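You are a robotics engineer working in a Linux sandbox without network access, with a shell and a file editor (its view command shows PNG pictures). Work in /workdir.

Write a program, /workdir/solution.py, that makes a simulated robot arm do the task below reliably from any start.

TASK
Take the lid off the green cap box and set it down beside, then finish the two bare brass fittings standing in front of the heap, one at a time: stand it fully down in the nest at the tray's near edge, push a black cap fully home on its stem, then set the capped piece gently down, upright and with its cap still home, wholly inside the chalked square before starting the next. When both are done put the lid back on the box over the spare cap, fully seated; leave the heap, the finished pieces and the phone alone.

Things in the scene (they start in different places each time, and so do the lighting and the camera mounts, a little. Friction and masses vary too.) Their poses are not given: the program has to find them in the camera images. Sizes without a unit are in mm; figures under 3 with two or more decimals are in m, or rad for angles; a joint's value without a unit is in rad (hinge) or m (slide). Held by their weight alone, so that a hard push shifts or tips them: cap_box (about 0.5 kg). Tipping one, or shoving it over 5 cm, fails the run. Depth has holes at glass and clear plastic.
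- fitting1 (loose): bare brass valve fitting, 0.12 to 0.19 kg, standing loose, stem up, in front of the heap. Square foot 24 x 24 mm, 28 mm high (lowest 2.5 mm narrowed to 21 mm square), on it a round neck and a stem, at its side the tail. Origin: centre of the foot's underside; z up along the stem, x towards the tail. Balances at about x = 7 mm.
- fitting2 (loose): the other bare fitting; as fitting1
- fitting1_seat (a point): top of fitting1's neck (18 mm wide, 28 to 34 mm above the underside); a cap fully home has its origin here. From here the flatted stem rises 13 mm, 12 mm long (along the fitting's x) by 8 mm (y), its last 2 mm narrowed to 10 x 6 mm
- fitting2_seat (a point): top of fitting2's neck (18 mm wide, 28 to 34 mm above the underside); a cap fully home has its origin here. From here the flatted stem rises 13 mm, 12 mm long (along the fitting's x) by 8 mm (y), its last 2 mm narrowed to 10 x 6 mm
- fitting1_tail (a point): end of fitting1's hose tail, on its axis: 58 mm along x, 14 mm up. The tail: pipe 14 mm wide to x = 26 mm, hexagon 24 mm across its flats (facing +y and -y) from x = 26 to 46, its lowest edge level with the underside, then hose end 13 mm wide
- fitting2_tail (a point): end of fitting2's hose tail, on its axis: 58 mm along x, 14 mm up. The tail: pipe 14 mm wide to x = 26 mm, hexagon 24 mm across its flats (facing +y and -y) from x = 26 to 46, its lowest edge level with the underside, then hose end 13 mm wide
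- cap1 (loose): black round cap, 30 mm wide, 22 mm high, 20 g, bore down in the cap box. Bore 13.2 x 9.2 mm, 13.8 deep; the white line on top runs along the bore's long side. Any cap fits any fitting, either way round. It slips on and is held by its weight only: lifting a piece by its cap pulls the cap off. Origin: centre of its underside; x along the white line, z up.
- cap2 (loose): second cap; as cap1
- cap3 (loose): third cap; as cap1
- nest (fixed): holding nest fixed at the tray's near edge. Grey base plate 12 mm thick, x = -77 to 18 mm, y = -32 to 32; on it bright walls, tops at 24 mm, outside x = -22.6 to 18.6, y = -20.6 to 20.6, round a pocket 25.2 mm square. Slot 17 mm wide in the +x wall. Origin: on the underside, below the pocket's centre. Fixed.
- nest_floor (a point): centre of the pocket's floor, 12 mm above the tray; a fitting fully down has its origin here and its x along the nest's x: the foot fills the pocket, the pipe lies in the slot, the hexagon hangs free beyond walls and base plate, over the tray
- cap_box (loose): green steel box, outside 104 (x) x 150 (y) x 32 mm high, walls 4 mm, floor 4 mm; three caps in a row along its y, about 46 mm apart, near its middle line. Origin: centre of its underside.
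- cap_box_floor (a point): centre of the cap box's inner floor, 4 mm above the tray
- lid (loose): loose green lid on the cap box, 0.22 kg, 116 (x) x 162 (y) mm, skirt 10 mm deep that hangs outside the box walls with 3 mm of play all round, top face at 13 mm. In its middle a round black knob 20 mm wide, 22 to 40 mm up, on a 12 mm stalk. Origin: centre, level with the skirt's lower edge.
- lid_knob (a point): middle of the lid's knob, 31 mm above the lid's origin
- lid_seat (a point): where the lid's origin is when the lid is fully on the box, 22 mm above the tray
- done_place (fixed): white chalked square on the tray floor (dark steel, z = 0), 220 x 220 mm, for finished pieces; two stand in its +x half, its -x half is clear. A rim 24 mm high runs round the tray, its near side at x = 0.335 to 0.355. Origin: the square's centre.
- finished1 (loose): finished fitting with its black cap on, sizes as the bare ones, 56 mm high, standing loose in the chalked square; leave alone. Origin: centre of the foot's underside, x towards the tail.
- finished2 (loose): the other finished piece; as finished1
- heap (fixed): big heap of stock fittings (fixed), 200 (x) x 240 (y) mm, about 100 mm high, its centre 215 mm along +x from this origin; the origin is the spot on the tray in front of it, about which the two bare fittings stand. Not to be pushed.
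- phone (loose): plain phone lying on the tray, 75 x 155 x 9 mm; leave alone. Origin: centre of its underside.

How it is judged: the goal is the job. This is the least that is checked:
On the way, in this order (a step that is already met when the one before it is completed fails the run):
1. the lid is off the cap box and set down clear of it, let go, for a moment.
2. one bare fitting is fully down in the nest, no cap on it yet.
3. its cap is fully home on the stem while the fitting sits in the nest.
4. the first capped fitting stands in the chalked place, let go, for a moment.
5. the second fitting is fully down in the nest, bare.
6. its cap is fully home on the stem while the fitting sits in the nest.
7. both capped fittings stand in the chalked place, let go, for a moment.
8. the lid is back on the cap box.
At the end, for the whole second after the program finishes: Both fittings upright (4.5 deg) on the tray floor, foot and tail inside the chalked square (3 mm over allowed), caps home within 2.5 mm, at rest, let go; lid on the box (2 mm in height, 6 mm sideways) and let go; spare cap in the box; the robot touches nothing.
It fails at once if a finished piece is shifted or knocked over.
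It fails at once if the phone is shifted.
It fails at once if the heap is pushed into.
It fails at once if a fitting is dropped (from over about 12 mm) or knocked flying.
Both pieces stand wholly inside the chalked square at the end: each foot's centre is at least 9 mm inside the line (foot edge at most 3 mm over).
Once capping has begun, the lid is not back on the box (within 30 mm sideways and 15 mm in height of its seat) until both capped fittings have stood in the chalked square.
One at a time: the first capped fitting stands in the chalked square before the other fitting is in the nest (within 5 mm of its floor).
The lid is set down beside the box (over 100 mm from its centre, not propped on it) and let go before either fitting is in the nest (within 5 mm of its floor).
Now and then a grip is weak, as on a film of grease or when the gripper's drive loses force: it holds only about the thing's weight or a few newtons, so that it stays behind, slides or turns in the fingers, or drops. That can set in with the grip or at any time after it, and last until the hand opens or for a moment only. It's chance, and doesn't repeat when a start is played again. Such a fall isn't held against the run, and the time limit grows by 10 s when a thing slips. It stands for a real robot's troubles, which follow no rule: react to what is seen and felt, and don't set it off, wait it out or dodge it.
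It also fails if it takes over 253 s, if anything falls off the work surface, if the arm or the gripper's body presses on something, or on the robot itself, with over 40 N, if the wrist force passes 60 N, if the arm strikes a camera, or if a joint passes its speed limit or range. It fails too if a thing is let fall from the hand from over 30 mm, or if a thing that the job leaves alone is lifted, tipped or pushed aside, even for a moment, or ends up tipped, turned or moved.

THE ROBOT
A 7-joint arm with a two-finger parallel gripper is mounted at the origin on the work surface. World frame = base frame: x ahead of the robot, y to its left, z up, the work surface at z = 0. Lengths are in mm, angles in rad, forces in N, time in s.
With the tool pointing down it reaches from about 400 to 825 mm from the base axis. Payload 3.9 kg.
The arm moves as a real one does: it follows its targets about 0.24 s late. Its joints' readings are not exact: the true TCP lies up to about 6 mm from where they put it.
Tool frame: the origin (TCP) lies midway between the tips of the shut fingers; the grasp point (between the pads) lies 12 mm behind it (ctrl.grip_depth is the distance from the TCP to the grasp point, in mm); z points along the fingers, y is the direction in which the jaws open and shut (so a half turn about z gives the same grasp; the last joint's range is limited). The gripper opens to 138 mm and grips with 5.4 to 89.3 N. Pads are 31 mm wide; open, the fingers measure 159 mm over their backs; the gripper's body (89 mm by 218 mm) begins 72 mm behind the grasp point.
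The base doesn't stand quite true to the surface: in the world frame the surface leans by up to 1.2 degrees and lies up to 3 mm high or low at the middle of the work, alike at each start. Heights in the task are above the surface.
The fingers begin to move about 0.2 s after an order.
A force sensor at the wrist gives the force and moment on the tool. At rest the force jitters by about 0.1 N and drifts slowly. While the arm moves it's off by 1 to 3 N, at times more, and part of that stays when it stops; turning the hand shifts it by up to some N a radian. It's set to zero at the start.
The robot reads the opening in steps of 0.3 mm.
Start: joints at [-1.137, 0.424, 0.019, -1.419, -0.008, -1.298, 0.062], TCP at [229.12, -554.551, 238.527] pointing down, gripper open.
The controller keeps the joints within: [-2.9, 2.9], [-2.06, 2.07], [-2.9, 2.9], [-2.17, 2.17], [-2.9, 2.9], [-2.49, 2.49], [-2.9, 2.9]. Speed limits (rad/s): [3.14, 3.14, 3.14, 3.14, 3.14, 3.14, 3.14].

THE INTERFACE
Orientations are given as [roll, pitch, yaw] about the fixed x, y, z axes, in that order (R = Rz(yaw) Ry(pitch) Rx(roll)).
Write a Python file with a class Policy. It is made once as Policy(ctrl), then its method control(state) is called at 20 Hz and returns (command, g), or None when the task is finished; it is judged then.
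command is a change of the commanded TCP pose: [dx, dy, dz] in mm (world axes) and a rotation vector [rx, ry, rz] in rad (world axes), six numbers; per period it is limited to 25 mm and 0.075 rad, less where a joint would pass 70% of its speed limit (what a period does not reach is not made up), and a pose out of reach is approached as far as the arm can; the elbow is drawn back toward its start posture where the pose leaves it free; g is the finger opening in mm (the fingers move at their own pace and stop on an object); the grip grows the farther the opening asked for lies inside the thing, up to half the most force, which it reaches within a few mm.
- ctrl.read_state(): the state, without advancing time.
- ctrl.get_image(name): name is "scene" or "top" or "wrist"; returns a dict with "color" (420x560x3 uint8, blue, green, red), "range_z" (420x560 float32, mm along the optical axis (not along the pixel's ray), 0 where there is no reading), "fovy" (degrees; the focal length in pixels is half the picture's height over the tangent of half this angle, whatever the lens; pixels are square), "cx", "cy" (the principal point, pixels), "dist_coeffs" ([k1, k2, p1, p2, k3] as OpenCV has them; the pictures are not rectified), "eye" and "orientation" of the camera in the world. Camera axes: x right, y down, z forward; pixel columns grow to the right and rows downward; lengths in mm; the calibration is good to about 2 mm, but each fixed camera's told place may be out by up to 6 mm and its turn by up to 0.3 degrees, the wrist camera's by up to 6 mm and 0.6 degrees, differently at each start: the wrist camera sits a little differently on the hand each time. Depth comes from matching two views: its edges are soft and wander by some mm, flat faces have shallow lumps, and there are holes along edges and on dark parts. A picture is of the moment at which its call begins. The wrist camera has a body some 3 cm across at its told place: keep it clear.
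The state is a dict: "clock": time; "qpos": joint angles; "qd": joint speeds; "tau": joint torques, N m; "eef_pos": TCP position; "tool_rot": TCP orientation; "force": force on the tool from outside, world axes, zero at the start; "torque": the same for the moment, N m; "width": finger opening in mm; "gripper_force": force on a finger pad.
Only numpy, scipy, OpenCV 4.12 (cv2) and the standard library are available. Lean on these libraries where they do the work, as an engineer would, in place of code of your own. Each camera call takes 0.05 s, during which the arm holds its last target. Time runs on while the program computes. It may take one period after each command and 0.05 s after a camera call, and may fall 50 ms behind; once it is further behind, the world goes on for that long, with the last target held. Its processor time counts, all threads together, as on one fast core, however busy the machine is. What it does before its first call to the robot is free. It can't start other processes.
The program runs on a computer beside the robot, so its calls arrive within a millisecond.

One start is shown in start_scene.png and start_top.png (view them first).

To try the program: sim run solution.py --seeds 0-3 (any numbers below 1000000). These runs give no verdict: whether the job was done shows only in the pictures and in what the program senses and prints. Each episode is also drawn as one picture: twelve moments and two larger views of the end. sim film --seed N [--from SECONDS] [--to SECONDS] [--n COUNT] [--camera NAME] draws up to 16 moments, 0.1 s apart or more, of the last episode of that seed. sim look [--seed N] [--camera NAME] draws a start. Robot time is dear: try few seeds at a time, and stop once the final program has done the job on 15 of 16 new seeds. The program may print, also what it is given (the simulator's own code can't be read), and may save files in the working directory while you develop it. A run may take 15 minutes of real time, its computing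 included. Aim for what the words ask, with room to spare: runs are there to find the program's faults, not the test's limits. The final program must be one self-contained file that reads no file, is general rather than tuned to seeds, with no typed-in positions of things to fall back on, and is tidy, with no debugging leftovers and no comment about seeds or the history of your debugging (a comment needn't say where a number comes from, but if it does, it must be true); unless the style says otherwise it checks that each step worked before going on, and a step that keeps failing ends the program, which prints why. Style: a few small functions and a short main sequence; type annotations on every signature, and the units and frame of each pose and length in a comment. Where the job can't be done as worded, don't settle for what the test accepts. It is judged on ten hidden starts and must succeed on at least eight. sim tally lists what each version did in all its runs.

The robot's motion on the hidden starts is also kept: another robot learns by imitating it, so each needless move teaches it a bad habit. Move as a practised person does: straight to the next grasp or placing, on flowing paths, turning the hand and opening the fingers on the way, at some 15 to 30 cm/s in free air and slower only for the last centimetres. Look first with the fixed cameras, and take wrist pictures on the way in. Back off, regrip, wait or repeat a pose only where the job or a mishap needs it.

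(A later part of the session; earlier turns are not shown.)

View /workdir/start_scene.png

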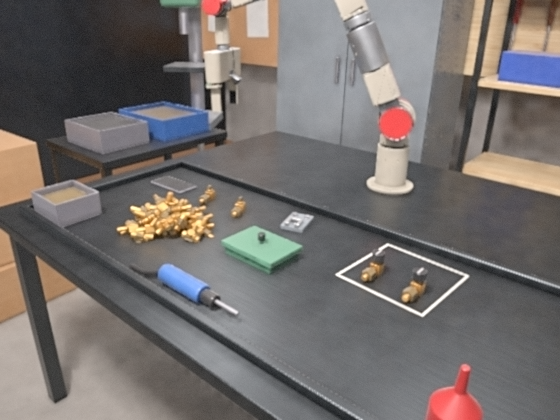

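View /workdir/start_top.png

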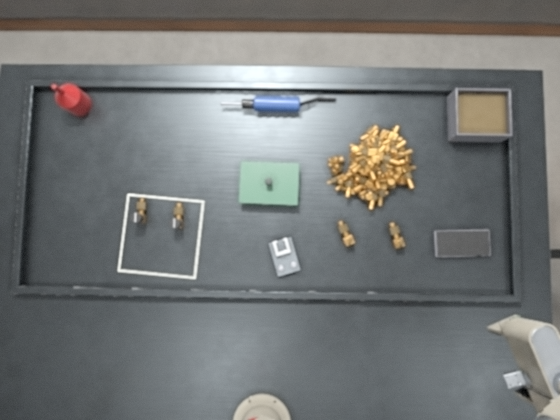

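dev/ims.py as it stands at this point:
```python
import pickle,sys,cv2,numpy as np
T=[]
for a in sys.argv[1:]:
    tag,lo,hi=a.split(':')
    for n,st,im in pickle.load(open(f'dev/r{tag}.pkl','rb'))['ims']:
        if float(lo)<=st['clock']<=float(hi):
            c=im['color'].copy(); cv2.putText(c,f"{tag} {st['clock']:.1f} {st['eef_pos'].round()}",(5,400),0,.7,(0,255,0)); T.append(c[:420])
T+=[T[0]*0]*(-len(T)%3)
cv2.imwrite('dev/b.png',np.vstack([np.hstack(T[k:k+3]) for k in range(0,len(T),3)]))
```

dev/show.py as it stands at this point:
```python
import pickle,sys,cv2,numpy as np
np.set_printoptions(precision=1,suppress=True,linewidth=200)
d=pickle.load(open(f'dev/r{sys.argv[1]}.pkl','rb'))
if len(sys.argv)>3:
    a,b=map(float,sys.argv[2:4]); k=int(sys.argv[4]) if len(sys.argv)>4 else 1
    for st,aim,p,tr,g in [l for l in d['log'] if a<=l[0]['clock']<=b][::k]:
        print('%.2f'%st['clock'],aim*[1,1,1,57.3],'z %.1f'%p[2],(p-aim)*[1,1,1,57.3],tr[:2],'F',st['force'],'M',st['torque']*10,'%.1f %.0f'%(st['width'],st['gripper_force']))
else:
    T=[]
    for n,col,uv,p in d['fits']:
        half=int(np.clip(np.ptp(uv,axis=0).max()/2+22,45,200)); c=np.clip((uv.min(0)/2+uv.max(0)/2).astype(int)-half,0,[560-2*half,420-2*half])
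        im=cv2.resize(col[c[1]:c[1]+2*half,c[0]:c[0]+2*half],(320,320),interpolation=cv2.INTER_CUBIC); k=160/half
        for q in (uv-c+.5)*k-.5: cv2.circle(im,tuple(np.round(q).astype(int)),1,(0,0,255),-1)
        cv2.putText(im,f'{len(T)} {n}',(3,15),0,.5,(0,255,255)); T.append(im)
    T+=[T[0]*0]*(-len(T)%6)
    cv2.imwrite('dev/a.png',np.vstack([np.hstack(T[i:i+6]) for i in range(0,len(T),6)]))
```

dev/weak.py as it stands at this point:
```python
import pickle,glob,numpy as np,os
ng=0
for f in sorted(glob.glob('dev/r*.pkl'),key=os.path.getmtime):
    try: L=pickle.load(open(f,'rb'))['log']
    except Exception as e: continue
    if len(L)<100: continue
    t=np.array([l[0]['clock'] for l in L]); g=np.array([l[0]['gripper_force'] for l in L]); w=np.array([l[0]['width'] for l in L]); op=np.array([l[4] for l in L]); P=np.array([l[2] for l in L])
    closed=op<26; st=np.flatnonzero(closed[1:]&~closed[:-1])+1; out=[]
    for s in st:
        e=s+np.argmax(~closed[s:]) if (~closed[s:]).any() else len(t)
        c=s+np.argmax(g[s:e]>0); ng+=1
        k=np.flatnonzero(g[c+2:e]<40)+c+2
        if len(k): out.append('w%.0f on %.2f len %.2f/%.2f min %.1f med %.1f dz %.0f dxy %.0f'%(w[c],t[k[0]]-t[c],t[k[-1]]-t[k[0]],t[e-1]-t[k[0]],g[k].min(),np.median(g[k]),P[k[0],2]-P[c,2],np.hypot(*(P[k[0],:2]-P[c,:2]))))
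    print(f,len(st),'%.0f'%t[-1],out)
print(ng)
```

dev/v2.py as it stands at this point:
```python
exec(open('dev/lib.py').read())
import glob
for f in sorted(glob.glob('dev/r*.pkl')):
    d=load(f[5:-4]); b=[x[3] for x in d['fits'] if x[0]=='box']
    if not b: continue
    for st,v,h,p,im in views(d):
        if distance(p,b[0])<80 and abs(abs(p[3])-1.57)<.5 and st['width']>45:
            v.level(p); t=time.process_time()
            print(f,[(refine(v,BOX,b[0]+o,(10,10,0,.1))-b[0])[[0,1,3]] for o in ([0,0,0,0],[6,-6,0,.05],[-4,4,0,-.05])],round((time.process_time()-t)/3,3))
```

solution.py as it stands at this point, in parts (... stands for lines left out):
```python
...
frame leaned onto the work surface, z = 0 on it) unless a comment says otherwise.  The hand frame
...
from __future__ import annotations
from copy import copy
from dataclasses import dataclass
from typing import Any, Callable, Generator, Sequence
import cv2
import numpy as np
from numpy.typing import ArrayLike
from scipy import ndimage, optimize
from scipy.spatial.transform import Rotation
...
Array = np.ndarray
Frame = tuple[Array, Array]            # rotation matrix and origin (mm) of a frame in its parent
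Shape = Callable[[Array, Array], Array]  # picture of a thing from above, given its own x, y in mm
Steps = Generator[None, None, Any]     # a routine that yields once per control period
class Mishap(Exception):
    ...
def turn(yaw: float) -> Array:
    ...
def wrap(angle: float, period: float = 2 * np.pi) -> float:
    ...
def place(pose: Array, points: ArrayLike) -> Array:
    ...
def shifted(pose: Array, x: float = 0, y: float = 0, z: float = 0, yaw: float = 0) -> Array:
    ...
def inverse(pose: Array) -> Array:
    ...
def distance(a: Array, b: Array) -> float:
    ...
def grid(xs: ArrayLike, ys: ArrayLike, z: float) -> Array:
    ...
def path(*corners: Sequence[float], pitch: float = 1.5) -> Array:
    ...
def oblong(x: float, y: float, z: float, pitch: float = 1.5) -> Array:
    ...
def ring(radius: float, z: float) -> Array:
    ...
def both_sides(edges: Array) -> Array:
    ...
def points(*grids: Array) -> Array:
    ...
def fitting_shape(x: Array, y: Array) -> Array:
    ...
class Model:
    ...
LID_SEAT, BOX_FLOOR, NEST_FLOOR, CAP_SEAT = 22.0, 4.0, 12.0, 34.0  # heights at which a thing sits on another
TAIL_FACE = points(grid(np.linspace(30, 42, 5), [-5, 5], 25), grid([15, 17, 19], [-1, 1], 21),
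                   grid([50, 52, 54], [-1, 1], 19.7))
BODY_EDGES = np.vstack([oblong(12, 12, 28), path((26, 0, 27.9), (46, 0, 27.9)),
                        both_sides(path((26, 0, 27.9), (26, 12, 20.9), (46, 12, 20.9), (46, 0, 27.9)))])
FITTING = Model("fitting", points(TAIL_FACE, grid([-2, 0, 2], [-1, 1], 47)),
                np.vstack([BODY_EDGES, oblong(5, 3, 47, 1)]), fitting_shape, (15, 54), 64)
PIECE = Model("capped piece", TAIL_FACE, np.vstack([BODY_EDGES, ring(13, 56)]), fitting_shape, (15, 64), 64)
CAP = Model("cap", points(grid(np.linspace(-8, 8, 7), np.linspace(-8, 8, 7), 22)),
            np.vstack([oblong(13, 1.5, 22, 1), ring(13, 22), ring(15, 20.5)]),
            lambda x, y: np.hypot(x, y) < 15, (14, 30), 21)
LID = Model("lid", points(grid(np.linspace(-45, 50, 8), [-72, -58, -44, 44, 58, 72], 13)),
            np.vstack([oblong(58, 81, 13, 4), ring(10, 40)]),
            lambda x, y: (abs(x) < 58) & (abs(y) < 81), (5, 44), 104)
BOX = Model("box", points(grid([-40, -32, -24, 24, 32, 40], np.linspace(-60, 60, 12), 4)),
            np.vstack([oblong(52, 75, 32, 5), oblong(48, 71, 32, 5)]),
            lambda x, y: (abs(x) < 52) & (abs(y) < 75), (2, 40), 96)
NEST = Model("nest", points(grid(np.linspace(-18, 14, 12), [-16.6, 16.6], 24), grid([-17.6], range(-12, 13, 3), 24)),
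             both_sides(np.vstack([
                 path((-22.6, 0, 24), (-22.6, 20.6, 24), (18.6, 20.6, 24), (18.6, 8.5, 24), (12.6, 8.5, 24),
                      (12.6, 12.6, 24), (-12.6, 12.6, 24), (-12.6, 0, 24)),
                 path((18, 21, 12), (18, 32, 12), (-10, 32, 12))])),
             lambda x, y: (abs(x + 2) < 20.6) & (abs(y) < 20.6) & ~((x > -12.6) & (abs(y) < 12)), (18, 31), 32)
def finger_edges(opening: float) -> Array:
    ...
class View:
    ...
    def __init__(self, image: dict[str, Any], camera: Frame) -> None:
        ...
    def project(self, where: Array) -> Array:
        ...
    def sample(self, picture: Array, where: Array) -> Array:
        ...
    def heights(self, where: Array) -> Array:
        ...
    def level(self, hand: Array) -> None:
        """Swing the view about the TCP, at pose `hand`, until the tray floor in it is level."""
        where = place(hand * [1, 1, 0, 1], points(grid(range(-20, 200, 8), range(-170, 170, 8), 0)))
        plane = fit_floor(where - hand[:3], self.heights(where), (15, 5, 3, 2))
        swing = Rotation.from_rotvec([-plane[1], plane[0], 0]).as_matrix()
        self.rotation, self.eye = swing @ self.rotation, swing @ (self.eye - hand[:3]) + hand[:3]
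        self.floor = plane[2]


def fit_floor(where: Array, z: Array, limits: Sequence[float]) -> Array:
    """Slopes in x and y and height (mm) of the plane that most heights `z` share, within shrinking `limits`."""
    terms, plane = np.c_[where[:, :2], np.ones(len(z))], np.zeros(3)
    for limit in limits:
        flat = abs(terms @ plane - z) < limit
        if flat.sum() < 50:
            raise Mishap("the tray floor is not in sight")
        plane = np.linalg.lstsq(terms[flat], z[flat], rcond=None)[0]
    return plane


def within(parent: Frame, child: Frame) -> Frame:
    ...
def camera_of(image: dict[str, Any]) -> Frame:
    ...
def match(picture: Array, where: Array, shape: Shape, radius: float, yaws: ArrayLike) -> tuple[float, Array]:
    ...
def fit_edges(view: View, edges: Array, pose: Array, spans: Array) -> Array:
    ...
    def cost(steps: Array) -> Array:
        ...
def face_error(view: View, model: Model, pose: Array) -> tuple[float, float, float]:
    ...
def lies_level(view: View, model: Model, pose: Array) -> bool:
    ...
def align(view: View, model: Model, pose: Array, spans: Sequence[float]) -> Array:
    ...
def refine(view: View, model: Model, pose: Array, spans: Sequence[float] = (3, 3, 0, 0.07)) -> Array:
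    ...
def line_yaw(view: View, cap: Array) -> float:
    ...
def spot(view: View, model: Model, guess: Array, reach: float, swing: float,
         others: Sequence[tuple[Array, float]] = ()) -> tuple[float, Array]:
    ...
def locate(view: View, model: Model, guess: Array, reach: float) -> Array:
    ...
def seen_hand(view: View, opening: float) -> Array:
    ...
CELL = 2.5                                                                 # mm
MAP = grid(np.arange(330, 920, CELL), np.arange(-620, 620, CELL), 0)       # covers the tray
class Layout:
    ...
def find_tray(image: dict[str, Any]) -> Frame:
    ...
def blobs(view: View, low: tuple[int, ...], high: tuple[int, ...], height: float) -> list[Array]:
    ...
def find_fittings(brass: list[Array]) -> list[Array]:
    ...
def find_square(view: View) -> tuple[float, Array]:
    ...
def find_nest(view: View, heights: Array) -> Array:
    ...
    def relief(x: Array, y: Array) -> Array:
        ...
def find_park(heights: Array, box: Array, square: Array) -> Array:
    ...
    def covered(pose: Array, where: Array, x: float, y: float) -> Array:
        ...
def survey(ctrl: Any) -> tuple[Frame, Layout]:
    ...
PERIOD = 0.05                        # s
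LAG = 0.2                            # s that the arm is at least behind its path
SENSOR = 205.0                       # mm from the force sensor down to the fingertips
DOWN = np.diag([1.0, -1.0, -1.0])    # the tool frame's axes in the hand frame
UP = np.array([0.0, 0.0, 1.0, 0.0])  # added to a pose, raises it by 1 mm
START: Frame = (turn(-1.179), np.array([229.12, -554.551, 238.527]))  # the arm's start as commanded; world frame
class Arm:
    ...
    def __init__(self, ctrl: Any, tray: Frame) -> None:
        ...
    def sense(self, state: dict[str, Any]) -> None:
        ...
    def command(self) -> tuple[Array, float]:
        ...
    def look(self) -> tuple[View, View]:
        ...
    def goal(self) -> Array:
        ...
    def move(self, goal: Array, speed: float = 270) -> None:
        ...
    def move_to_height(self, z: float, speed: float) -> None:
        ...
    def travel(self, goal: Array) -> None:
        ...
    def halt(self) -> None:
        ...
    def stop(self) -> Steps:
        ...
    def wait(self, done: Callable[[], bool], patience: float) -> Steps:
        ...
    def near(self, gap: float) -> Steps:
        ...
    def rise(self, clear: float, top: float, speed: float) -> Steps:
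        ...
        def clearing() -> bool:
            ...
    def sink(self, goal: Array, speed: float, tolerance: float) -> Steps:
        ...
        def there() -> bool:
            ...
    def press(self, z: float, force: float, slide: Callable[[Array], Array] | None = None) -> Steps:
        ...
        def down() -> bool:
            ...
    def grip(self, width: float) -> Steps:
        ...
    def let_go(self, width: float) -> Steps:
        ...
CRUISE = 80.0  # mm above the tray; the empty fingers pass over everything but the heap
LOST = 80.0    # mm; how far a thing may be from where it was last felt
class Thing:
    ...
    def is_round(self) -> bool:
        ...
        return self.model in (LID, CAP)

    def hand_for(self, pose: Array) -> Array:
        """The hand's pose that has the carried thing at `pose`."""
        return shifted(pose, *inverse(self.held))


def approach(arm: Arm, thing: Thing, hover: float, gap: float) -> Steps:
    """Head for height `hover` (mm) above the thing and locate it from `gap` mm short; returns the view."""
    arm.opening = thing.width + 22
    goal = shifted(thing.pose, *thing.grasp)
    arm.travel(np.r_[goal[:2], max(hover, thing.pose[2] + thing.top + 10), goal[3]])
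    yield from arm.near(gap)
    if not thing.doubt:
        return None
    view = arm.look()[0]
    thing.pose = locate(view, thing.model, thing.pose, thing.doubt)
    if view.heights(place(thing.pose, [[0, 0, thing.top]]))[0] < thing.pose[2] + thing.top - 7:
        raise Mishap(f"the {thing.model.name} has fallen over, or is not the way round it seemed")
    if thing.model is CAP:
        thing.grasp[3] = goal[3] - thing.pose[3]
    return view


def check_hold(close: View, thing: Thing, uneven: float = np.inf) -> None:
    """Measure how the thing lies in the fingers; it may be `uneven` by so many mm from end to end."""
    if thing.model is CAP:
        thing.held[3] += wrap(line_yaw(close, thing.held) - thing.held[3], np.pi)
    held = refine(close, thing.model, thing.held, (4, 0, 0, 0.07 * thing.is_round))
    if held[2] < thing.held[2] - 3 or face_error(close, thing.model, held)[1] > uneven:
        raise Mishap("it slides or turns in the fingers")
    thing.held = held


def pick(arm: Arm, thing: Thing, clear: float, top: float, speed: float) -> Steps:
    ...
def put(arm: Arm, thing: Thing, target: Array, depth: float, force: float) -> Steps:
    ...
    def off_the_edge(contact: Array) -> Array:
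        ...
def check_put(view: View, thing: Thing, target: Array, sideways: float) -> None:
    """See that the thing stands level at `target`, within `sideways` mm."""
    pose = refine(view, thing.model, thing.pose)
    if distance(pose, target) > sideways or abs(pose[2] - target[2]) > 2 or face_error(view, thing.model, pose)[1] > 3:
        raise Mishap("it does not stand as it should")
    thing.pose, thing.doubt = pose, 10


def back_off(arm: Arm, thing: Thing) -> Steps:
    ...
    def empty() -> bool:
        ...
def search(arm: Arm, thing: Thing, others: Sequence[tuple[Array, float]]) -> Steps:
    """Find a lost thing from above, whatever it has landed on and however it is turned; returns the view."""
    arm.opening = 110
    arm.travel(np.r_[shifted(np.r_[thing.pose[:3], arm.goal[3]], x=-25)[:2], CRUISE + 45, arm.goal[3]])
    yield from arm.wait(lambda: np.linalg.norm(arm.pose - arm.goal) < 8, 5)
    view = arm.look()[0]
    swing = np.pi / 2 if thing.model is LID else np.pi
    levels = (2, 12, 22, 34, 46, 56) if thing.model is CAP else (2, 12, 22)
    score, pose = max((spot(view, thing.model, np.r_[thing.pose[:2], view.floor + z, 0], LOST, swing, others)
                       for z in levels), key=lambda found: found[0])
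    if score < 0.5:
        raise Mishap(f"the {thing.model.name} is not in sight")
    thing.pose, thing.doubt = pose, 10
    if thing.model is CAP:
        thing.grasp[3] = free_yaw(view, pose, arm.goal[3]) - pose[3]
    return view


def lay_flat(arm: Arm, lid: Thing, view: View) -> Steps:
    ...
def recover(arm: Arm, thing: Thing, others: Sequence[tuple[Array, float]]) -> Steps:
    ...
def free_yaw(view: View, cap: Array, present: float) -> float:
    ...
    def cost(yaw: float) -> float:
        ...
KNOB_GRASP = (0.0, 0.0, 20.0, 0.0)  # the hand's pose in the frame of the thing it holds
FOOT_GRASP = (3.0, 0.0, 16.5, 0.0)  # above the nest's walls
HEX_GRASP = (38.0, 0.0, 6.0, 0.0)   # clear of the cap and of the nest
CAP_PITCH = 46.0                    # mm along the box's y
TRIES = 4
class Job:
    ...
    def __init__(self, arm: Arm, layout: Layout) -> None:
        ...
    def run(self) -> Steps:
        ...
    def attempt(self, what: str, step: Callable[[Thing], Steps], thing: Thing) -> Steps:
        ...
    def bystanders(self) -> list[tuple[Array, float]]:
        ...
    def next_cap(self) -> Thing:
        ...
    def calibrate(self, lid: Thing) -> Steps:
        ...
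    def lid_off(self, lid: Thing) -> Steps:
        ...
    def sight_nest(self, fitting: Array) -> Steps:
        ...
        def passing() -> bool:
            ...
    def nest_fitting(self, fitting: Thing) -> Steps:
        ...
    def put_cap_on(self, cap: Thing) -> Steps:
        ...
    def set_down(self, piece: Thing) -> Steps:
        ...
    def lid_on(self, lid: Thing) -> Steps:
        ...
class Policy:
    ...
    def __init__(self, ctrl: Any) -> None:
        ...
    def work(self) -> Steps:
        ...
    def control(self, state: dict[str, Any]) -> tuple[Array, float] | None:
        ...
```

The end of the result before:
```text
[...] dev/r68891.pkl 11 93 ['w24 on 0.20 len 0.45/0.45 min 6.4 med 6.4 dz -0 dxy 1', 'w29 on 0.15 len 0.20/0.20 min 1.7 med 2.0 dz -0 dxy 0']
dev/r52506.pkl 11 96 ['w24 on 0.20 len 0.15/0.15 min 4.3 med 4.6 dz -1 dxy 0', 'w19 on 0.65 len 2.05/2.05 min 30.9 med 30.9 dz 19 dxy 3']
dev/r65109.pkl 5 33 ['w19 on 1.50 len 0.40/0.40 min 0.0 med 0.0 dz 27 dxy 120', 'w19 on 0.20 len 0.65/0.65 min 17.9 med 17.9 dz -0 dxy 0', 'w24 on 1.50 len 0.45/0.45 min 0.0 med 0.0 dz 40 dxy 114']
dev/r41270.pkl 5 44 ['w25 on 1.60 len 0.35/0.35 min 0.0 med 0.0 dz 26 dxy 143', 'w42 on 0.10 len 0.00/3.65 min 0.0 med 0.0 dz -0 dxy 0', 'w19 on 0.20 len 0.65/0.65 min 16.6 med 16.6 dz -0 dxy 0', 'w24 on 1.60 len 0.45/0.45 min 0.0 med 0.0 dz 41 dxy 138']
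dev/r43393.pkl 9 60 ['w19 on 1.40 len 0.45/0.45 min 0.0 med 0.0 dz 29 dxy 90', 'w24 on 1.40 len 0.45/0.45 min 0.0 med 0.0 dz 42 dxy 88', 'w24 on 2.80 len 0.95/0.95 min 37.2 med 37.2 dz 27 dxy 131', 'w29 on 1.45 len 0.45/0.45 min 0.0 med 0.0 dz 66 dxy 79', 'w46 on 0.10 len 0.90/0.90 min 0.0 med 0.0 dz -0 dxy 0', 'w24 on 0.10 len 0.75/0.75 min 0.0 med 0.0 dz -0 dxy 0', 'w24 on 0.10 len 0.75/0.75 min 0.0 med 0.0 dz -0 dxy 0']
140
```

```bash
cd /workdir && python3 - <<'E'
s=open('solution.py').read()
a='''    thing.pose, thing.doubt = pose, 10
    if thing.model is CAP:
        thing.grasp[3] = free_yaw(view, pose, arm.goal[3]) - pose[3]
'''
b='''    if thing.model is CAP:
        thing.grasp[3] = free_yaw(view, pose, arm.goal[3]) - pose[3]
    elif thing.model is not LID and not stands(view, thing, pose):
        pose = shifted(pose, x=36, yaw=np.pi)  # foot and hexagon look alike in outline
    thing.pose, thing.doubt = pose, 10
'''
assert a in s; s=s.replace(a,b)
a='''    if view.heights(place(thing.pose, [[0, 0, thing.top]]))[0] < thing.pose[2] + thing.top - 7:
        raise Mishap(f"the {thing.model.name} has fallen over, or is not the way round it seemed")
'''
b='''    if not stands(view, thing, thing.pose):
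        raise Mishap(f"the {thing.model.name} has fallen over, or is not the way round it seemed")
'''
assert a in s; s=s.replace(a,b)
s=s.replace('''def approach(arm''','''def stands(view: View, thing: Thing, pose: Array) -> bool:
    """Whether the thing's top is as high as it would be with the thing upright at `pose`, for all that is seen."""
    heights = view.heights(place(pose, points(grid([-3, 0, 3], [-3, 0, 3], thing.top))))
    return not np.fmax.reduce(heights) < pose[2] + thing.top - 7


def approach(arm''')
open('solution.py','w').write(s)
E
cat > dev/f3.py <<'E'

_pick = pick; _F = dict(on=None, done=set())
def pick(arm, thing, *a):
    yield from _pick(arm, thing, *a)
    if thing.model.name not in _F['done']: _F['done'].add(thing.model.name); _F['on'] = (arm.state['width'] - .1, arm.state['clock'] + .2); print('WEAK', thing.model.name, '%.1f' % arm.state['clock'])
def FAULT(s, st, r):
    if _F['on'] and r[1] > _F['on'][0]: _F['on'] = None
    return (r[0], _F['on'][0]) if _F['on'] and st['clock'] > _F['on'][1] else r
E
cat solution.py dev/wrap.py dev/f3.py > dev/t3.py; sim run dev/t3.py --seeds 17-18 | grep -v drawn
```

```text
seed 17: ran (68.09 s, 0.09 s of it while the program computed)
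  peaks (forces smoothed over 0.04 s; joint_speed as a share of its limit): {'wrist_N': 14.32, 'joint_speed': 0.39}
  printed:
    5.1 s, picking the lid: the grip has gone weak
    WEAK lid 6.7
    WEAK fitting 14.8
    WEAK cap 23.3
    WEAK capped piece 30.3
      put cappe [ 1.14  1.55 -0.2  -2.02] slope 0.9 felt [ 1.35  0.07 -0.22]
      weak (5.14, 10) (32.99, 13) 229
    tag 72066
seed 18: ran (2.94 s, 0.09 s of it while the program computed)
  peaks (forces smoothed over 0.04 s; joint_speed as a share of its limit): {'wrist_N': 3.77, 'joint_speed': 0.15}
  printed:
    Giving up: the tray floor is not in sight.
    tag 54384
2 run
```

```bash
cd /workdir && python3 dev/ims.py 54384:0:5; python3 dev/show.py 54384 0 3 4
```

View /workdir/dev/b.png

```text
0.00 [ 232.3 -557.1  246.6  -67.5] z 240.3 [ 7.1  1.3 -6.2  0.7] [0. 0.] F [0. 0. 0.] M [0.  0.1 0. ] 137.7 0
0.34 [ 242.7 -543.4  243.   -65.9] z 241.2 [ -2.5 -14.3  -1.7  -1. ] [0. 0.] F [ 0.1 -0.6 -1.6] M [ 0.1 -0.1  0.1] 137.7 0
0.54 [ 271.8 -505.   232.8  -61.2] z 242.7 [-34.4 -46.5   9.9  -5.5] [0. 0.] F [-0.4 -0.2 -0.2] M [ 0.  -0.1  0.1] 94.9 0
0.74 [ 303.5 -463.1  221.7  -56.1] z 236.8 [-51.7 -59.5  15.1  -8. ] [0. 0.] F [-0.3 -0.2 -0.6] M [-0.1  0.8  0. ] 52.3 0
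0.94 [ 335.2 -421.2  210.6  -51. ] z 226.3 [-39.7 -57.3  15.7  -6.9] [0. 0.] F [ 2.3  0.8 -0.7] M [ 2.  -2.6  0.2] 50.0 0
1.14 [ 366.9 -379.3  199.5  -46. ] z 215.6 [-43.3 -59.9  16.   -7.3] [0. 0.] F [-1.  -0.4 -0.4] M [ 0.2  0.2 -0. ] 50.0 0
1.34 [ 398.7 -337.5  188.4  -40.9] z 204.6 [-44.5 -61.3  16.1  -7.5] [0. 0.] F [ 0.3 -0.9 -0.6] M [0.2 0.3 0. ] 50.0 0
1.54 [ 422.5 -306.1  180.1  -37.1] z 193.5 [-36.3 -51.   13.4  -6.2] [0. 0.] F [ 0.1 -1.2 -0.2] M [0.3 0.2 0. ] 50.0 0
```

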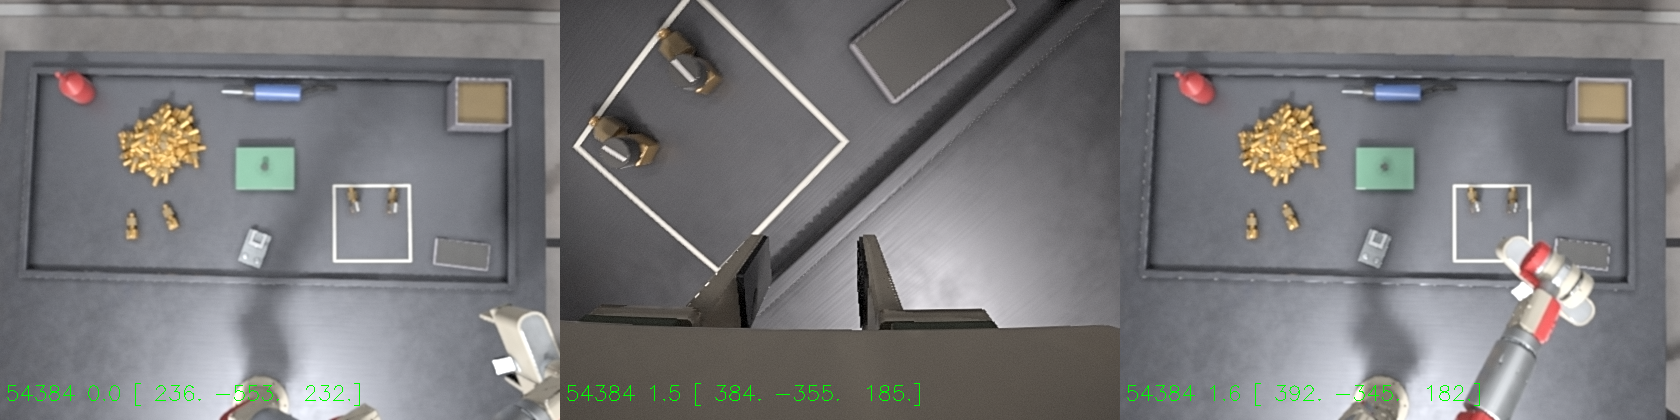

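```bash
cd /workdir && cat > dev/q.py <<'E'
exec(open('dev/lib.py').read())
d=load('54384'); print(d['tray'])
st,v,c,p,im=views(d)[0]
D=im['range_z']; print((D>0).mean(), np.percentile(D[D>0],[5,50,95]))
where = place(p*[1,1,0,1], points(grid(range(-20, 200, 8), range(-170, 170, 8), 0)))
h=v.heights(where); print(np.isnan(h).mean(), np.nanpercentile(h,[5,25,50,75,95]))
terms=np.c_[(where-p[:3])[:,:2],np.ones(len(h))]; pl=np.zeros(3)
for l in (15,5,3,2):
    f=abs(terms@pl-h)<l; print(f.sum()); pl=np.linalg.lstsq(terms[f],h[f],rcond=None)[0]; print(pl*[100,100,1])
cv2.imwrite('dev/b.png',cv2.applyColorMap(np.clip((D-250)*2,0,255).astype('u1'),2))
E
python3 dev/q.py
```

View /workdir/dev/b.png

```text
(array([[ 1.  ,  0.  , -0.01],
       [ 0.  ,  1.  ,  0.01],
       [ 0.01, -0.01,  1.  ]]), array([  0.  ,   0.  , -16.93]))
0.9828698979591837 [ 58.8  334.55 393.2 ]
0.0 [16.06 16.68 17.22 18.06 40.14]
0
[0. 0. 0.]
0
[0. 0. 0.]
0
[0. 0. 0.]
0
[0. 0. 0.]
```

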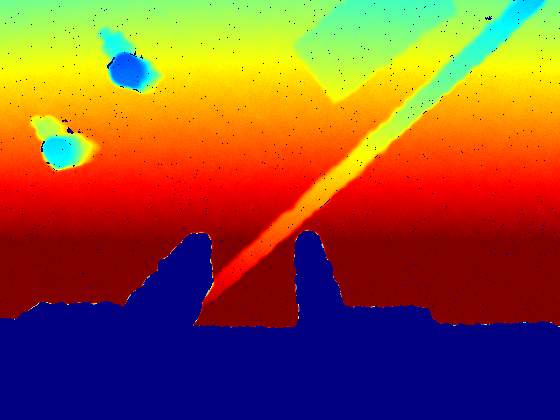

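```bash
cd /workdir && python3 - <<'E'
s=open('solution.py').read()
a='''    terms, plane = np.c_[where[:, :2], np.ones(len(z))], np.zeros(3)
'''
b='''    terms = np.c_[where[:, :2], np.ones(len(z))]
    plane = np.array([0, 0, np.percentile(np.r_[z[abs(z) < 45], 0], 15)])
'''
assert a in s; s=s.replace(a,b)
s=s.replace('''"""Slopes in x and y and height (mm) of the plane that most heights `z` share, within shrinking `limits`."""''','''"""Slopes in x and y and height (mm) of the plane that the low heights `z` share, within shrinking `limits`."""''')
s=s.replace("self.heights(where), (15, 5, 3, 2))","self.heights(where), (8, 5, 3, 2))")
open('solution.py','w').write(s)
E
cat > dev/q.py <<'E'
exec(open('dev/lib.py').read())
import glob,os
for f in sorted(glob.glob('dev/r*.pkl'),key=os.path.getmtime):
    d=load(f[5:-4])
    if d.get('tray') is None: continue
    class C:
        def get_image(s,n): return [i for m,_,i in d['ims'] if m==n][0]
    try: tray,at=survey(C())
    except Exception as e: print(f,e); continue
    fl=[]
    for st,v,c,p,im in views(d):
        try: v.level(p); fl.append(v.floor)
        except Mishap: fl.append(99)
    fl=np.array(fl); F={}
    for n,_,_,p in d['fits']: F.setdefault(n,p)
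    e=lambda n,q:(F[n]-q)*[1,1,1,57] if n in F else None
    print(f[5:-4],'tray z %.1f'%(tray[0]@[600,0,0]+tray[1])[2],'dz %.1f'%(tray[1]-d['tray'][1])[2],'floor',np.percentile(fl,[0,50,100]),'lid',e('lid',shifted(at.box,z=22)),'nest',e('nest',at.nest),'fit',e('fitting',at.fittings[0]),'cal',d['cal'][:3])
E
python3 dev/q.py
```

```text
51712 tray z 0.3 dz -0.0 floor [-1.01 -0.08  0.88] lid [-4.87  5.81  0.01  1.21] nest [-3.85  2.41  1.    1.47] fit [ 0.06  3.96 -0.64  1.97] cal [-3.91 -2.88  4.25]
58295 tray z 0.4 dz 0.0 floor [-2.01 -0.87  0.48] lid [-0.66  8.57 -0.98  0.55] nest [-0.31  7.6  -0.88  0.44] fit [ 1.7  11.06 -0.3   1.21] cal [-0.48 -1.29  4.39]
33025 tray z 4.2 dz 0.0 floor [-6.71 -4.74 -3.74] lid [ 7.65 -1.06 -4.45  0.16] nest [ 5.37 -2.58 -5.13 -0.48] fit [ 5.39  0.49 -6.27  3.66] cal [-3.49  3.22  2.47]
44199 tray z 5.4 dz 0.0 floor [-4.06 -3.58 -2.29] lid [-3.93  6.33 -3.37  0.18] nest [-3.84  4.13 -3.23  0.45] fit [-1.06  2.68 -3.36  0.36] cal [-4.65 -2.02 -0.22]
64388 tray z 9.2 dz 0.0 floor [-10.37  -9.49  -8.78] lid [ 3.67 10.25 -9.29  0.41] nest [ 1.09  9.92 -9.47  0.03] fit [ 1.4  10.13 -9.68 -4.58] cal [-2.41  1.    2.3 ]
70673 tray z 7.4 dz 0.0 floor [-9.83 -8.02 -6.96] lid [ 1.03  4.55 -7.62  0.83] nest [-0.92  2.65 -7.96  0.46] fit [-1.95  6.55 -9.3   1.27] cal [-4.29  2.79 -0.82]
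44224 tray z 0.3 dz 0.0 floor [-1.67 -0.79  0.03] lid [-6.03  3.83 -0.7   1.38] nest [-7.09  0.66 -0.9   1.29] fit [-1.77  0.96 -0.95  2.74] cal [-1.05 -3.36  2.01]
35557 tray z 3.7 dz 0.0 floor [-5.24 -4.32 -3.42] lid [ 3.42  3.35 -4.27  0.51] nest [ 1.5   1.95 -4.7   0.57] fit [-0.27  5.68 -5.14  0.24] cal [ 0.32 -1.19 -2.85]
44934 tray z 4.2 dz 0.0 floor [-4.   -3.72 -2.86] lid [ 1.97  5.68 -3.55  0.59] nest [-0.3   5.28 -3.51  1.08] fit [ 5.5   3.52 -3.87  1.78] cal [ 3.62 -2.44 -0.89]
32353 tray z 2.5 dz 0.0 floor [-2.76 -1.53 -0.45] lid [-0.23  6.35 -2.16  0.29] nest [-0.97  5.71 -1.54  0.77] fit [ 2.31  6.26 -1.38  1.32] cal [-1.13  0.63  2.66]
71771 tray z 1.2 dz 0.0 floor [-2.24 -1.26 -0.36] lid [ 1.96  6.32 -1.41  0.82] nest [ 1.66  5.02 -1.21  1.22] fit [ 6.21  2.17 -1.98  1.31] cal [-1.12 -2.95  5.55]
40740 tray z -1.7 dz 0.0 floor [1.89 2.72 3.27] lid [8.14 7.21 2.93 0.52] nest [6.31 5.38 2.32 0.55] fit [6.89 5.77 2.41 3.32] cal [-5.66 -2.96 -2.01]
68891 tray z 10.4 dz 0.0 floor [-11.14  -9.26  -7.91] lid [ -6.83   1.38 -10.03   0.94] nest [-7.69 -0.03 -9.18  0.48] fit [-3.23 -0.48 -8.94  1.08] cal [-0.99 -4.11  3.08]
52506 tray z 2.4 dz 0.0 floor [-2.6  -1.69 -0.01] lid [ 2.65  0.99 -1.57  0.6 ] nest [ 1.16  0.78 -1.44  1.15] fit [ 7.63 -1.48 -1.16 -2.83] cal [ 1.1  -0.37  5.02]
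65109 tray z -0.7 dz 0.0 floor [0.47 1.31 1.92] lid [2.91 0.43 1.63 1.02] nest [ 2.76 -0.34  1.41  0.85] fit [5.48 1.67 1.87 0.38] cal [-3.67 -2.45  0.66]
41270 tray z 0.6 dz 0.0 floor [-1.12  0.15  0.5 ] lid [2.07 5.61 0.18 1.08] nest [-0.15  3.45 -0.48  0.61] fit [ 5.24  5.17 -1.02 -1.08] cal [-0.18  4.4   5.11]
43393 tray z -3.2 dz 0.0 floor [3.13 4.31 5.15] lid [6.18 8.   4.37 0.43] nest [6.35 7.94 4.32 0.62] fit [10.76  8.14  3.49 -1.82] cal [-3.83  0.07  4.44]
54384 tray z -9.7 dz 0.1 floor [16.67 16.67 16.67] lid None nest None fit None cal [0. 0. 0.]
72066 tray z 3.0 dz 0.0 floor [-4.32 -3.19 -1.79] lid [ 7.03 -1.07 -2.81  0.24] nest [ 6.77 -2.09 -3.2  -0.18] fit [ 7.89  3.61 -3.83  0.75] cal [ 2.94 -0.09  5.59]
```

```bash
cd /workdir && sed -i "s/arm.state\['width'\] - .1,/arm.state['width'] + .3,/" dev/f3.py && cat solution.py dev/wrap.py dev/f3.py > dev/t3.py; sim run dev/t3.py --seeds 18-19 | grep -v drawn; python3 dev/weak.py | tail -3
```

```text
seed 18: ran (86.73 s, 0.28 s of it while the program computed)
  peaks (forces smoothed over 0.04 s; joint_speed as a share of its limit): {'wrist_N': 22.83, 'joint_speed': 0.82}
  printed:
    WEAK lid 5.8
    WEAK fitting 13.8
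    15.1 s, trying to nest the fitting: the fitting is not where it should be
      blocked 18.2 15.968705553207755
    WEAK cap 29.7
    WEAK capped piece 37.8
      held cappe [-36.62   0.    -8.05   0.  ] [ 0.01 11.17  0.29]
      put cappe [-0.27  2.41 -0.27 -2.16] slope 0.4 felt [ 1.2   1.29 -0.03]
    67.8 s, trying to set the piece down: the arm does not get there
      blocked 70.2 3.0089483775446304
      put cappe [-1.19 -1.21 -0.23  1.46] slope 0.6 felt [-0.42 -0.54 -0.43]
      weak (6.33, 11) (51.35, 38) 269
    tag 54384
seed 19: ran (76.36 s, 0.16 s of it while the program computed)
  peaks (forces smoothed over 0.04 s; joint_speed as a share of its limit): {'wrist_N': 14.86, 'joint_speed': 0.38}
  printed:
    WEAK lid 6.4
    WEAK fitting 14.5
    WEAK cap 22.5
    WEAK capped piece 30.3
      held cappe [-40.3    0.    -6.84   0.  ] [-5.59 14.69  0.36]
    32.0 s, trying to set the piece down: it slides or turns in the fingers
      blocked 34.3 9.588185240977658
      weak (6.93, 11) (51.86, 33) 333
    tag 66923
2 run
dev/r66923.pkl 9 75 ['w19 on 1.15 len 2.15/2.15 min 10.3 med 10.3 dz 31 dxy 9', 'w24 on 1.10 len 3.10/3.10 min 7.6 med 7.7 dz 38 dxy 12', 'w29 on 1.20 len 2.90/2.90 min 13.2 med 13.2 dz 59 dxy 15', 'w24 on 1.15 len 3.45/3.45 min 0.0 med 0.7 dz 23 dxy 12', 'w24 on 0.20 len 4.90/4.90 min 33.3 med 33.3 dz -0 dxy 0']
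dev/r54384.pkl 10 85 ['w19 on 1.15 len 2.00/2.00 min 9.8 med 9.8 dz 31 dxy 11', 'w24 on 1.05 len 3.90/3.90 min 0.0 med 0.0 dz 37 dxy 7', 'w30 on 1.15 len 2.80/2.80 min 11.2 med 11.2 dz 59 dxy 13', 'w24 on 1.05 len 2.30/2.30 min 22.9 med 23.2 dz 22 dxy 2', 'w24 on 0.20 len 4.55/4.55 min 38.4 med 38.4 dz -0 dxy 0', 'w24 on 2.20 len 0.00/5.70 min 25.1 med 25.1 dz 9 dxy 257']
168
```

```bash
cd /workdir && python3 - <<'E'
import pickle,numpy as np
np.set_printoptions(precision=2,suppress=True,linewidth=200)
L=pickle.load(open('dev/r54384.pkl','rb'))['log']
qd=np.array([l[0]['qd'] for l in L]); t=np.array([l[0]['clock'] for l in L])
for i in np.flatnonzero(abs(qd).max(1)>1.4): print(t[i],qd[i],L[i][0]['qpos'])
E
python3 dev/show.py 54384 58 72 4
```

```text
38.3 [-0.3  -0.01  0.12  0.05 -0.58 -0.09 -1.48] [ 0.05  0.45  0.02 -1.96 -0.01 -0.71  0.39]
58.00 [461.2  24.3  69.8 -70.1] z 72.6 [0.  0.3 2.9 0.1] [0. 0.] F [-0.  -0.3 -0.8] M [ 0.3  0.  -0.1] 29.1 45
58.20 [461.2  24.3  67.4 -70.1] z 70.6 [-0.   0.4  3.2  0.1] [0. 0.] F [-0.1 -0.1 -1. ] M [ 0.3  0.1 -0.1] 29.1 45
58.40 [461.2  24.3  65.  -70.1] z 68.2 [-0.   0.5  3.2  0.1] [0. 0.] F [ 0.1 -0.4 -1.1] M [ 0.3  0.2 -0.1] 29.1 45
58.60 [461.2  24.3  61.  -70.1] z 65.8 [-0.   0.6  4.8  0.1] [0. 0.] F [-0.5 -0.6 -0.6] M [-0.   0.3  0. ] 29.1 45
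58.80 [461.2  24.3  57.8 -70.1] z 62.3 [0.  0.4 4.6 0.1] [0. 0.] F [-0.2 -0.4 -1. ] M [0.3 0.  0.1] 29.1 45
59.00 [461.2  24.3  55.4 -70.1] z 58.9 [-0.   0.   3.6  0. ] [0. 0.] F [-0.2 -0.5 -1.2] M [ 0.2  0.1 -0. ] 29.1 45
59.20 [461.5  24.3  59.3 -70.1] z 58.3 [ 0.1 -0.  -1.1  0. ] [0. 0.] F [-3.3  0.3 15.5] M [ 1.1  7.4 -0.2] 29.1 45
59.40 [461.5  24.3  59.7 -70.1] z 57.7 [ 1.9  0.3 -2.   0. ] [0. 0.] F [-0.2 -0.5 -0.9] M [ 0.1  0.2 -0. ] 44.9 0
59.60 [461.5  24.3  76.4 -70.1] z 57.2 [ -2.8  -0.1 -19.1   0. ] [0. 0.] F [-0.4  0.1 -1.7] M [ 0.5  0.6 -0. ] 52.0 0
59.80 [461.6  24.2  93.  -70.1] z 66.8 [ -4.1  -0.2 -26.2  -0.2] [0. 0.] F [-0.3 -0.5 -1. ] M [0.  0.3 0.1] 52.0 0
60.05 [464.9  23.1  93.1 -65.3] z 88.0 [-3.6  1.3 -5.1 -4.8] [0. 0.] F [0.1 0.4 0. ] M [ 0.5  0.2 -0. ] 52.0 0
60.25 [474.3  19.8  92.2 -51.8] z 92.2 [-11.1   2.   -0.  -15. ] [0. 0.] F [-0.5 -0.8 -0.5] M [-0.2  0.4 -0.1] 46.2 0
60.45 [484.5  16.3  91.3 -37.1] z 94.0 [-13.7   3.4   2.7 -19.4] [0. 0.] F [ 0.2 -0.4 -0.3] M [ 0.2  0.2 -0. ] 45.9 0
60.65 [493.9  13.   90.5 -23.6] z 95.3 [-12.9   3.3   4.8 -19.1] [0. 0.] F [-0.6 -2.  -0.3] M [0.3 0.3 0.1] 45.9 0
60.85 [497.2  11.9  89.6 -18.8] z 94.7 [ -6.7   1.    5.1 -10.2] [0. 0.] F [-0.4  0.3  0.1] M [ 0.4 -0.   0.3] 45.9 0
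61.05 [497.3  11.9  79.1 -18.7] z 93.8 [-1.2 -1.  14.6 -2.3] [0. 0.] F [ 0.2 -0.4 -0.2] M [0.4 0.1 0.1] 45.9 0
61.25 [497.3  11.9  58.8 -18.7] z 85.9 [-0.1 -0.9 27.2 -0.3] [0. 0.] F [ 0.7 -1.   0.5] M [ 0.1  0.4 -0.1] 45.9 0
61.45 [497.3  11.9  38.4 -18.7] z 68.2 [ 5.4  1.3 29.8  0.2] [0. 0.] F [ 0.  -0.4 -0.3] M [0.4 0.4 0.1] 45.9 0
61.65 [497.3  11.9  28.  -18.7] z 46.6 [ 0.2 -0.4 18.6  0.1] [0. 0.] F [ 0.3 -0.3 -1.5] M [ 0.1 -0.   0.1] 45.9 0
61.85 [497.3  11.9  27.4 -18.7] z 32.6 [-0.  -0.1  5.2  0.1] [0. 0.] F [ 0.4 -0.7 -1.2] M [ 0.3  0.1 -0. ] 45.9 0
62.05 [497.3  11.9  27.4 -18.7] z 28.5 [0.1 0.  1.1 0. ] [0. 0.] F [ 0.1 -0.7 -0.4] M [0.4 0.1 0.1] 45.9 0
62.25 [497.3  11.9  27.4 -18.7] z 27.5 [-0.4 -0.   0.1  0. ] [0. 0.] F [ 0.  -0.8 -0.4] M [0.4 0.1 0.1] 29.1 0
62.45 [497.3  11.9  28.9 -18.7] z 27.4 [-0.5 -0.  -1.5  0. ] [0. 0.] F [ 0.4 -0.4  3. ] M [ 1.   0.4 -0. ] 23.7 45
62.65 [497.3  11.9  35.6 -18.7] z 27.4 [-0.5 -0.  -8.2  0. ] [0. 0.] F [ 0.4 -0.5  2.6] M [ 0.5  0.3 -0. ] 23.7 45
62.85 [497.3  11.9  43.9 -18.7] z 29.3 [ -0.8  -0.6 -14.6   0. ] [0. 0.] F [ 3.7 -2.3 -3. ] M [-2.5 -8.4  0.4] 23.7 45
63.10 [497.2  10.4  50.5 -18.6] z 40.6 [-2.6  1.5 -9.9 -0.1] [0. 0.] F [-0.5 -0.2 -2. ] M [ 0.5 -0.2  0.1] 23.7 45
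63.30 [495.8 -16.4  49.9 -16.4] z 47.7 [ 0.2 27.7 -2.2 -2. ] [0. 0.] F [ 0.2  0.1 -2.2] M [ 0.4 -0.7 -0. ] 23.7 45
63.50 [493.1 -68.6  45.6 -12.3] z 50.0 [ 3.7 68.   4.4 -4.6] [0. 0.] F [ 0.5  2.6 -1.7] M [ 2.5 -1.2 -0.8] 23.7 45
63.70 [ 490.3 -122.2   41.2   -8.1] z 49.4 [ 5.3 75.1  8.2 -6. ] [0. 0.] F [ 0.2 -0.4 -2.1] M [ 0.6 -0.8 -0. ] 23.7 45
63.90 [ 487.5 -175.9   36.9   -3.9] z 47.3 [ 4.9 76.3 10.5 -6.3] [0. 0.] F [ 1.1  0.1 -3. ] M [ 0.3 -0.5  0. ] 23.7 45
64.10 [ 484.8 -228.1   32.6    0.3] z 43.3 [ 5.4 72.1 10.7 -6.6] [0. 0.] F [ 0.5  0.6 -2.5] M [ 0.3 -0.7  0.1] 23.7 45
64.30 [ 483.4 -254.9   30.2    2.4] z 39.1 [ 3.6 45.7  8.9 -4.6] [0. 0.] F [-0.5 -1.1 -3.1] M [-0.1 -0.5  0.2] 23.7 45
64.55 [ 483.3 -256.3   21.6    2.5] z 35.6 [ 0.5  7.2 14.  -1.5] [0. 0.] F [ 1.7 -2.5 -0.8] M [-1.4 -2.2  0.1] 23.7 45
64.75 [ 483.3 -256.3   18.3    2.5] z 27.1 [-0.5  1.6  8.8 -0.4] [0. 0.] F [0.9 0.1 5.4] M [1.7 0.9 0.1] 23.7 45
64.95 [ 483.3 -256.3   18.3    2.5] z 23.4 [ 1.3  1.9  5.1 -0. ] [0. 0.] F [ 0.3 -0.2 11.8] M [ 0.7  4.8 -0.1] 23.7 45
65.15 [ 483.3 -256.3   18.3    2.5] z 22.2 [1.9 2.  3.9 0.1] [0. 0.] F [ 0.2  0.4 11.6] M [ 1.1  4.1 -0.1] 23.7 45
65.35 [ 483.3 -256.3   18.3    2.5] z 22.0 [1.9 2.  3.7 0.1] [0. 0.] F [ 0.4  0.3 12.1] M [ 1.3  4.5 -0.4] 23.7 45
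65.55 [ 483.3 -256.3   18.3    2.5] z 22.0 [1.9 2.  3.7 0.1] [0. 0.] F [ 0.3  0.3 12.4] M [ 1.4  4.8 -0.4] 23.7 45
65.75 [ 481.6 -258.    18.3    2.5] z 22.0 [3.6 3.7 3.7 0.1] [0. 0.] F [ 0.3  0.3 12.5] M [ 1.5  5.1 -0.3] 23.7 45
65.95 [ 481.3 -258.3   18.3    2.5] z 22.1 [3.8 4.1 3.8 0.2] [0. 0.] F [ 0.7  0.1 12. ] M [ 1.   3.8 -0.1] 23.7 45
66.15 [ 481.3 -258.3   18.3    2.5] z 22.2 [3.8 4.1 3.8 0.3] [0. 0.] F [ 1.  0. 11.] M [ 0.5  2.9 -0.1] 23.7 45
66.35 [ 481.3 -258.3   18.3    2.5] z 22.1 [3.8 4.2 3.8 0.4] [0. 0.] F [ 0.9 -0.2 11.8] M [ 0.   3.6 -0.1] 23.7 45
66.55 [ 481.3 -258.3   18.3    2.5] z 22.1 [3.8 4.2 3.8 0.4] [0. 0.] F [ 0.7  0.1 11.9] M [ 0.8  4.  -0.1] 23.7 45
66.75 [ 481.1 -258.6   18.3    2.5] z 22.1 [4.1 4.5 3.8 0.4] [0. 0.] F [ 0.6  0.1 12. ] M [ 0.9  4.3 -0.2] 23.7 45
66.95 [ 479.5 -260.5   18.3    2.5] z 22.1 [5.7 6.4 3.8 0.4] [0. 0.] F [ 1.1  0.1 12. ] M [ 1.1  3.8 -0.3] 23.7 45
67.15 [ 479.5 -260.5   18.3    2.5] z 22.2 [5.6 6.3 3.8 0.5] [0. 0.] F [ 2.1  0.9 12.1] M [ 3.3  1.5 -0.4] 23.7 45
67.35 [ 479.5 -260.5   18.3    2.5] z 22.2 [5.1 5.8 3.9 0.5] [0. 0.] F [ 1.9  1.  11.4] M [ 2.8  0.9 -0.4] 23.7 45
67.55 [ 479.5 -260.5   18.3    2.5] z 22.2 [5.1 5.8 3.8 0.5] [0. 0.] F [ 2.   1.1 12.1] M [ 3.   1.2 -0.4] 23.7 45
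67.75 [ 479.5 -260.5   18.3    2.5] z 22.2 [5.1 5.8 3.8 0.5] [0. 0.] F [ 1.7  1.4 12.3] M [ 3.5  2.  -0.5] 23.7 45
67.95 [ 479.5 -260.5   22.2    2.5] z 22.2 [5.1 5.8 0.  0.5] [0. 0.] F [ 1.6  1.3 11.9] M [ 3.6  2.2 -0.5] 23.7 45
68.15 [ 479.5 -260.5   21.2    2.5] z 22.4 [5.  5.8 1.3 0.5] [0. 0.] F [2.  0.8 8.4] M [ 2.6  0.3 -0.4] 23.7 45
68.35 [ 479.5 -260.5   17.2    2.5] z 22.4 [4.3 5.1 5.3 0.6] [0. 0.] F [1.5 0.5 7.5] M [ 2.6  0.8 -0.3] 23.7 45
68.55 [ 479.5 -260.5   20.9    2.5] z 22.1 [3.5 4.  1.2 0.6] [0. 0.] F [ 1.   1.4 11.4] M [ 4.4  4.3 -0.9] 23.7 45
68.75 [ 479.5 -260.5   17.8    2.5] z 21.4 [3.7 3.4 3.5 0.5] [0. 0.] F [ 1.7  1.  10.1] M [ 4.   2.1 -0.5] 23.7 45
68.95 [ 479.5 -260.5   15.4    2.5] z 21.5 [3.5 3.1 6.1 0.5] [0. 0.] F [1.4 0.2 8.8] M [ 2.2  1.4 -0.2] 23.7 45
69.15 [ 479.5 -260.5   19.5    2.5] z 20.6 [3.9 3.1 1.1 0.4] [0. 0.] F [ 0.9  1.  11.6] M [ 3.7  3.5 -0.6] 23.7 45
69.35 [ 479.5 -260.5   16.3    2.5] z 20.4 [4.  3.1 4.  0.4] [0. 0.] F [1.3 0.5 9.8] M [ 3.   1.9 -0.3] 23.7 45
69.55 [ 479.5 -260.5   13.9    2.5] z 20.4 [4.  3.1 6.4 0.5] [0. 0.] F [1.7 0.3 9.8] M [ 2.7  1.2 -0.3] 23.7 45
69.75 [ 479.5 -260.5   17.8    2.5] z 19.4 [4.4 3.1 1.6 0.5] [0. 0.] F [ 1.8  1.  10.9] M [ 3.2  1.7 -0.4] 23.7 45
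69.95 [ 479.5 -260.5   15.4    2.5] z 19.5 [4.3 3.1 4.1 0.5] [0. 0.] F [ 1.8  0.8 10. ] M [ 3.   1.  -0.4] 23.7 45
70.15 [ 479.5 -260.5   13.     2.5] z 19.6 [4.1 3.  6.6 0.5] [0. 0.] F [1.5 0.6 9.5] M [ 2.2  0.9 -0.2] 23.7 45
70.35 [ 483.6 -257.5   19.3    2.5] z 18.5 [ 0.3  0.1 -0.8  0.5] [0. 0.] F [ 2.1  0.7 11.3] M [ 1.9  1.3 -0.2] 23.7 45
70.55 [ 483.6 -257.5   19.5    2.5] z 18.3 [ 0.3  1.1 -1.2  0.4] [0. 0.] F [ 0.4 -0.9 -0.7] M [ 0.6 -0.   0. ] 39.3 0
70.75 [ 483.6 -257.5   28.6    2.5] z 19.3 [-0.5 -1.4 -9.2 -0. ] [0. 0.] F [-0.2 -1.1 -0.8] M [-0.   0.2  0.2] 45.9 0
70.95 [ 483.6 -257.5   54.2    2.5] z 21.6 [ -1.8   0.5 -32.6  -0. ] [0. 0.] F [-0.3 -1.1 -2.6] M [0.4 0.1 0.1] 45.9 0
71.15 [ 483.6 -257.5   82.1    2.5] z 43.3 [ -0.4   0.3 -38.8  -0. ] [0. 0.] F [-0.2 -0.5 -1.1] M [ 0.2 -0.2  0.2] 45.9 0
71.35 [ 473.8 -258.   107.3    2.5] z 71.4 [ 10.3   1.1 -35.9  -0.1] [0. 0.] F [ 0.6 -1.1 -1.2] M [ 0.2 -0.1  0.1] 45.9 0
71.55 [ 430.4 -260.1  122.7    2.5] z 98.5 [ 48.2   3.3 -24.2   0.1] [0. 0.] F [-0.8  0.2 -1.4] M [0.8 0.2 0.2] 62.7 0
71.75 [ 420.5 -260.6  125.     2.5] z 120.4 [31.9  3.4 -4.6  0.7] [0. 0.] F [ 0.8 -0.2 -0.8] M [0.7 0.2 0.1] 107.1 0
71.95 [ 420.9 -260.6  124.8    2.5] z 125.3 [ 5.2 -0.9  0.6 -0. ] [0. 0.] F [-0.8 -0.3 -0.5] M [ 0.7  0.6 -0. ] 109.9 0
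```

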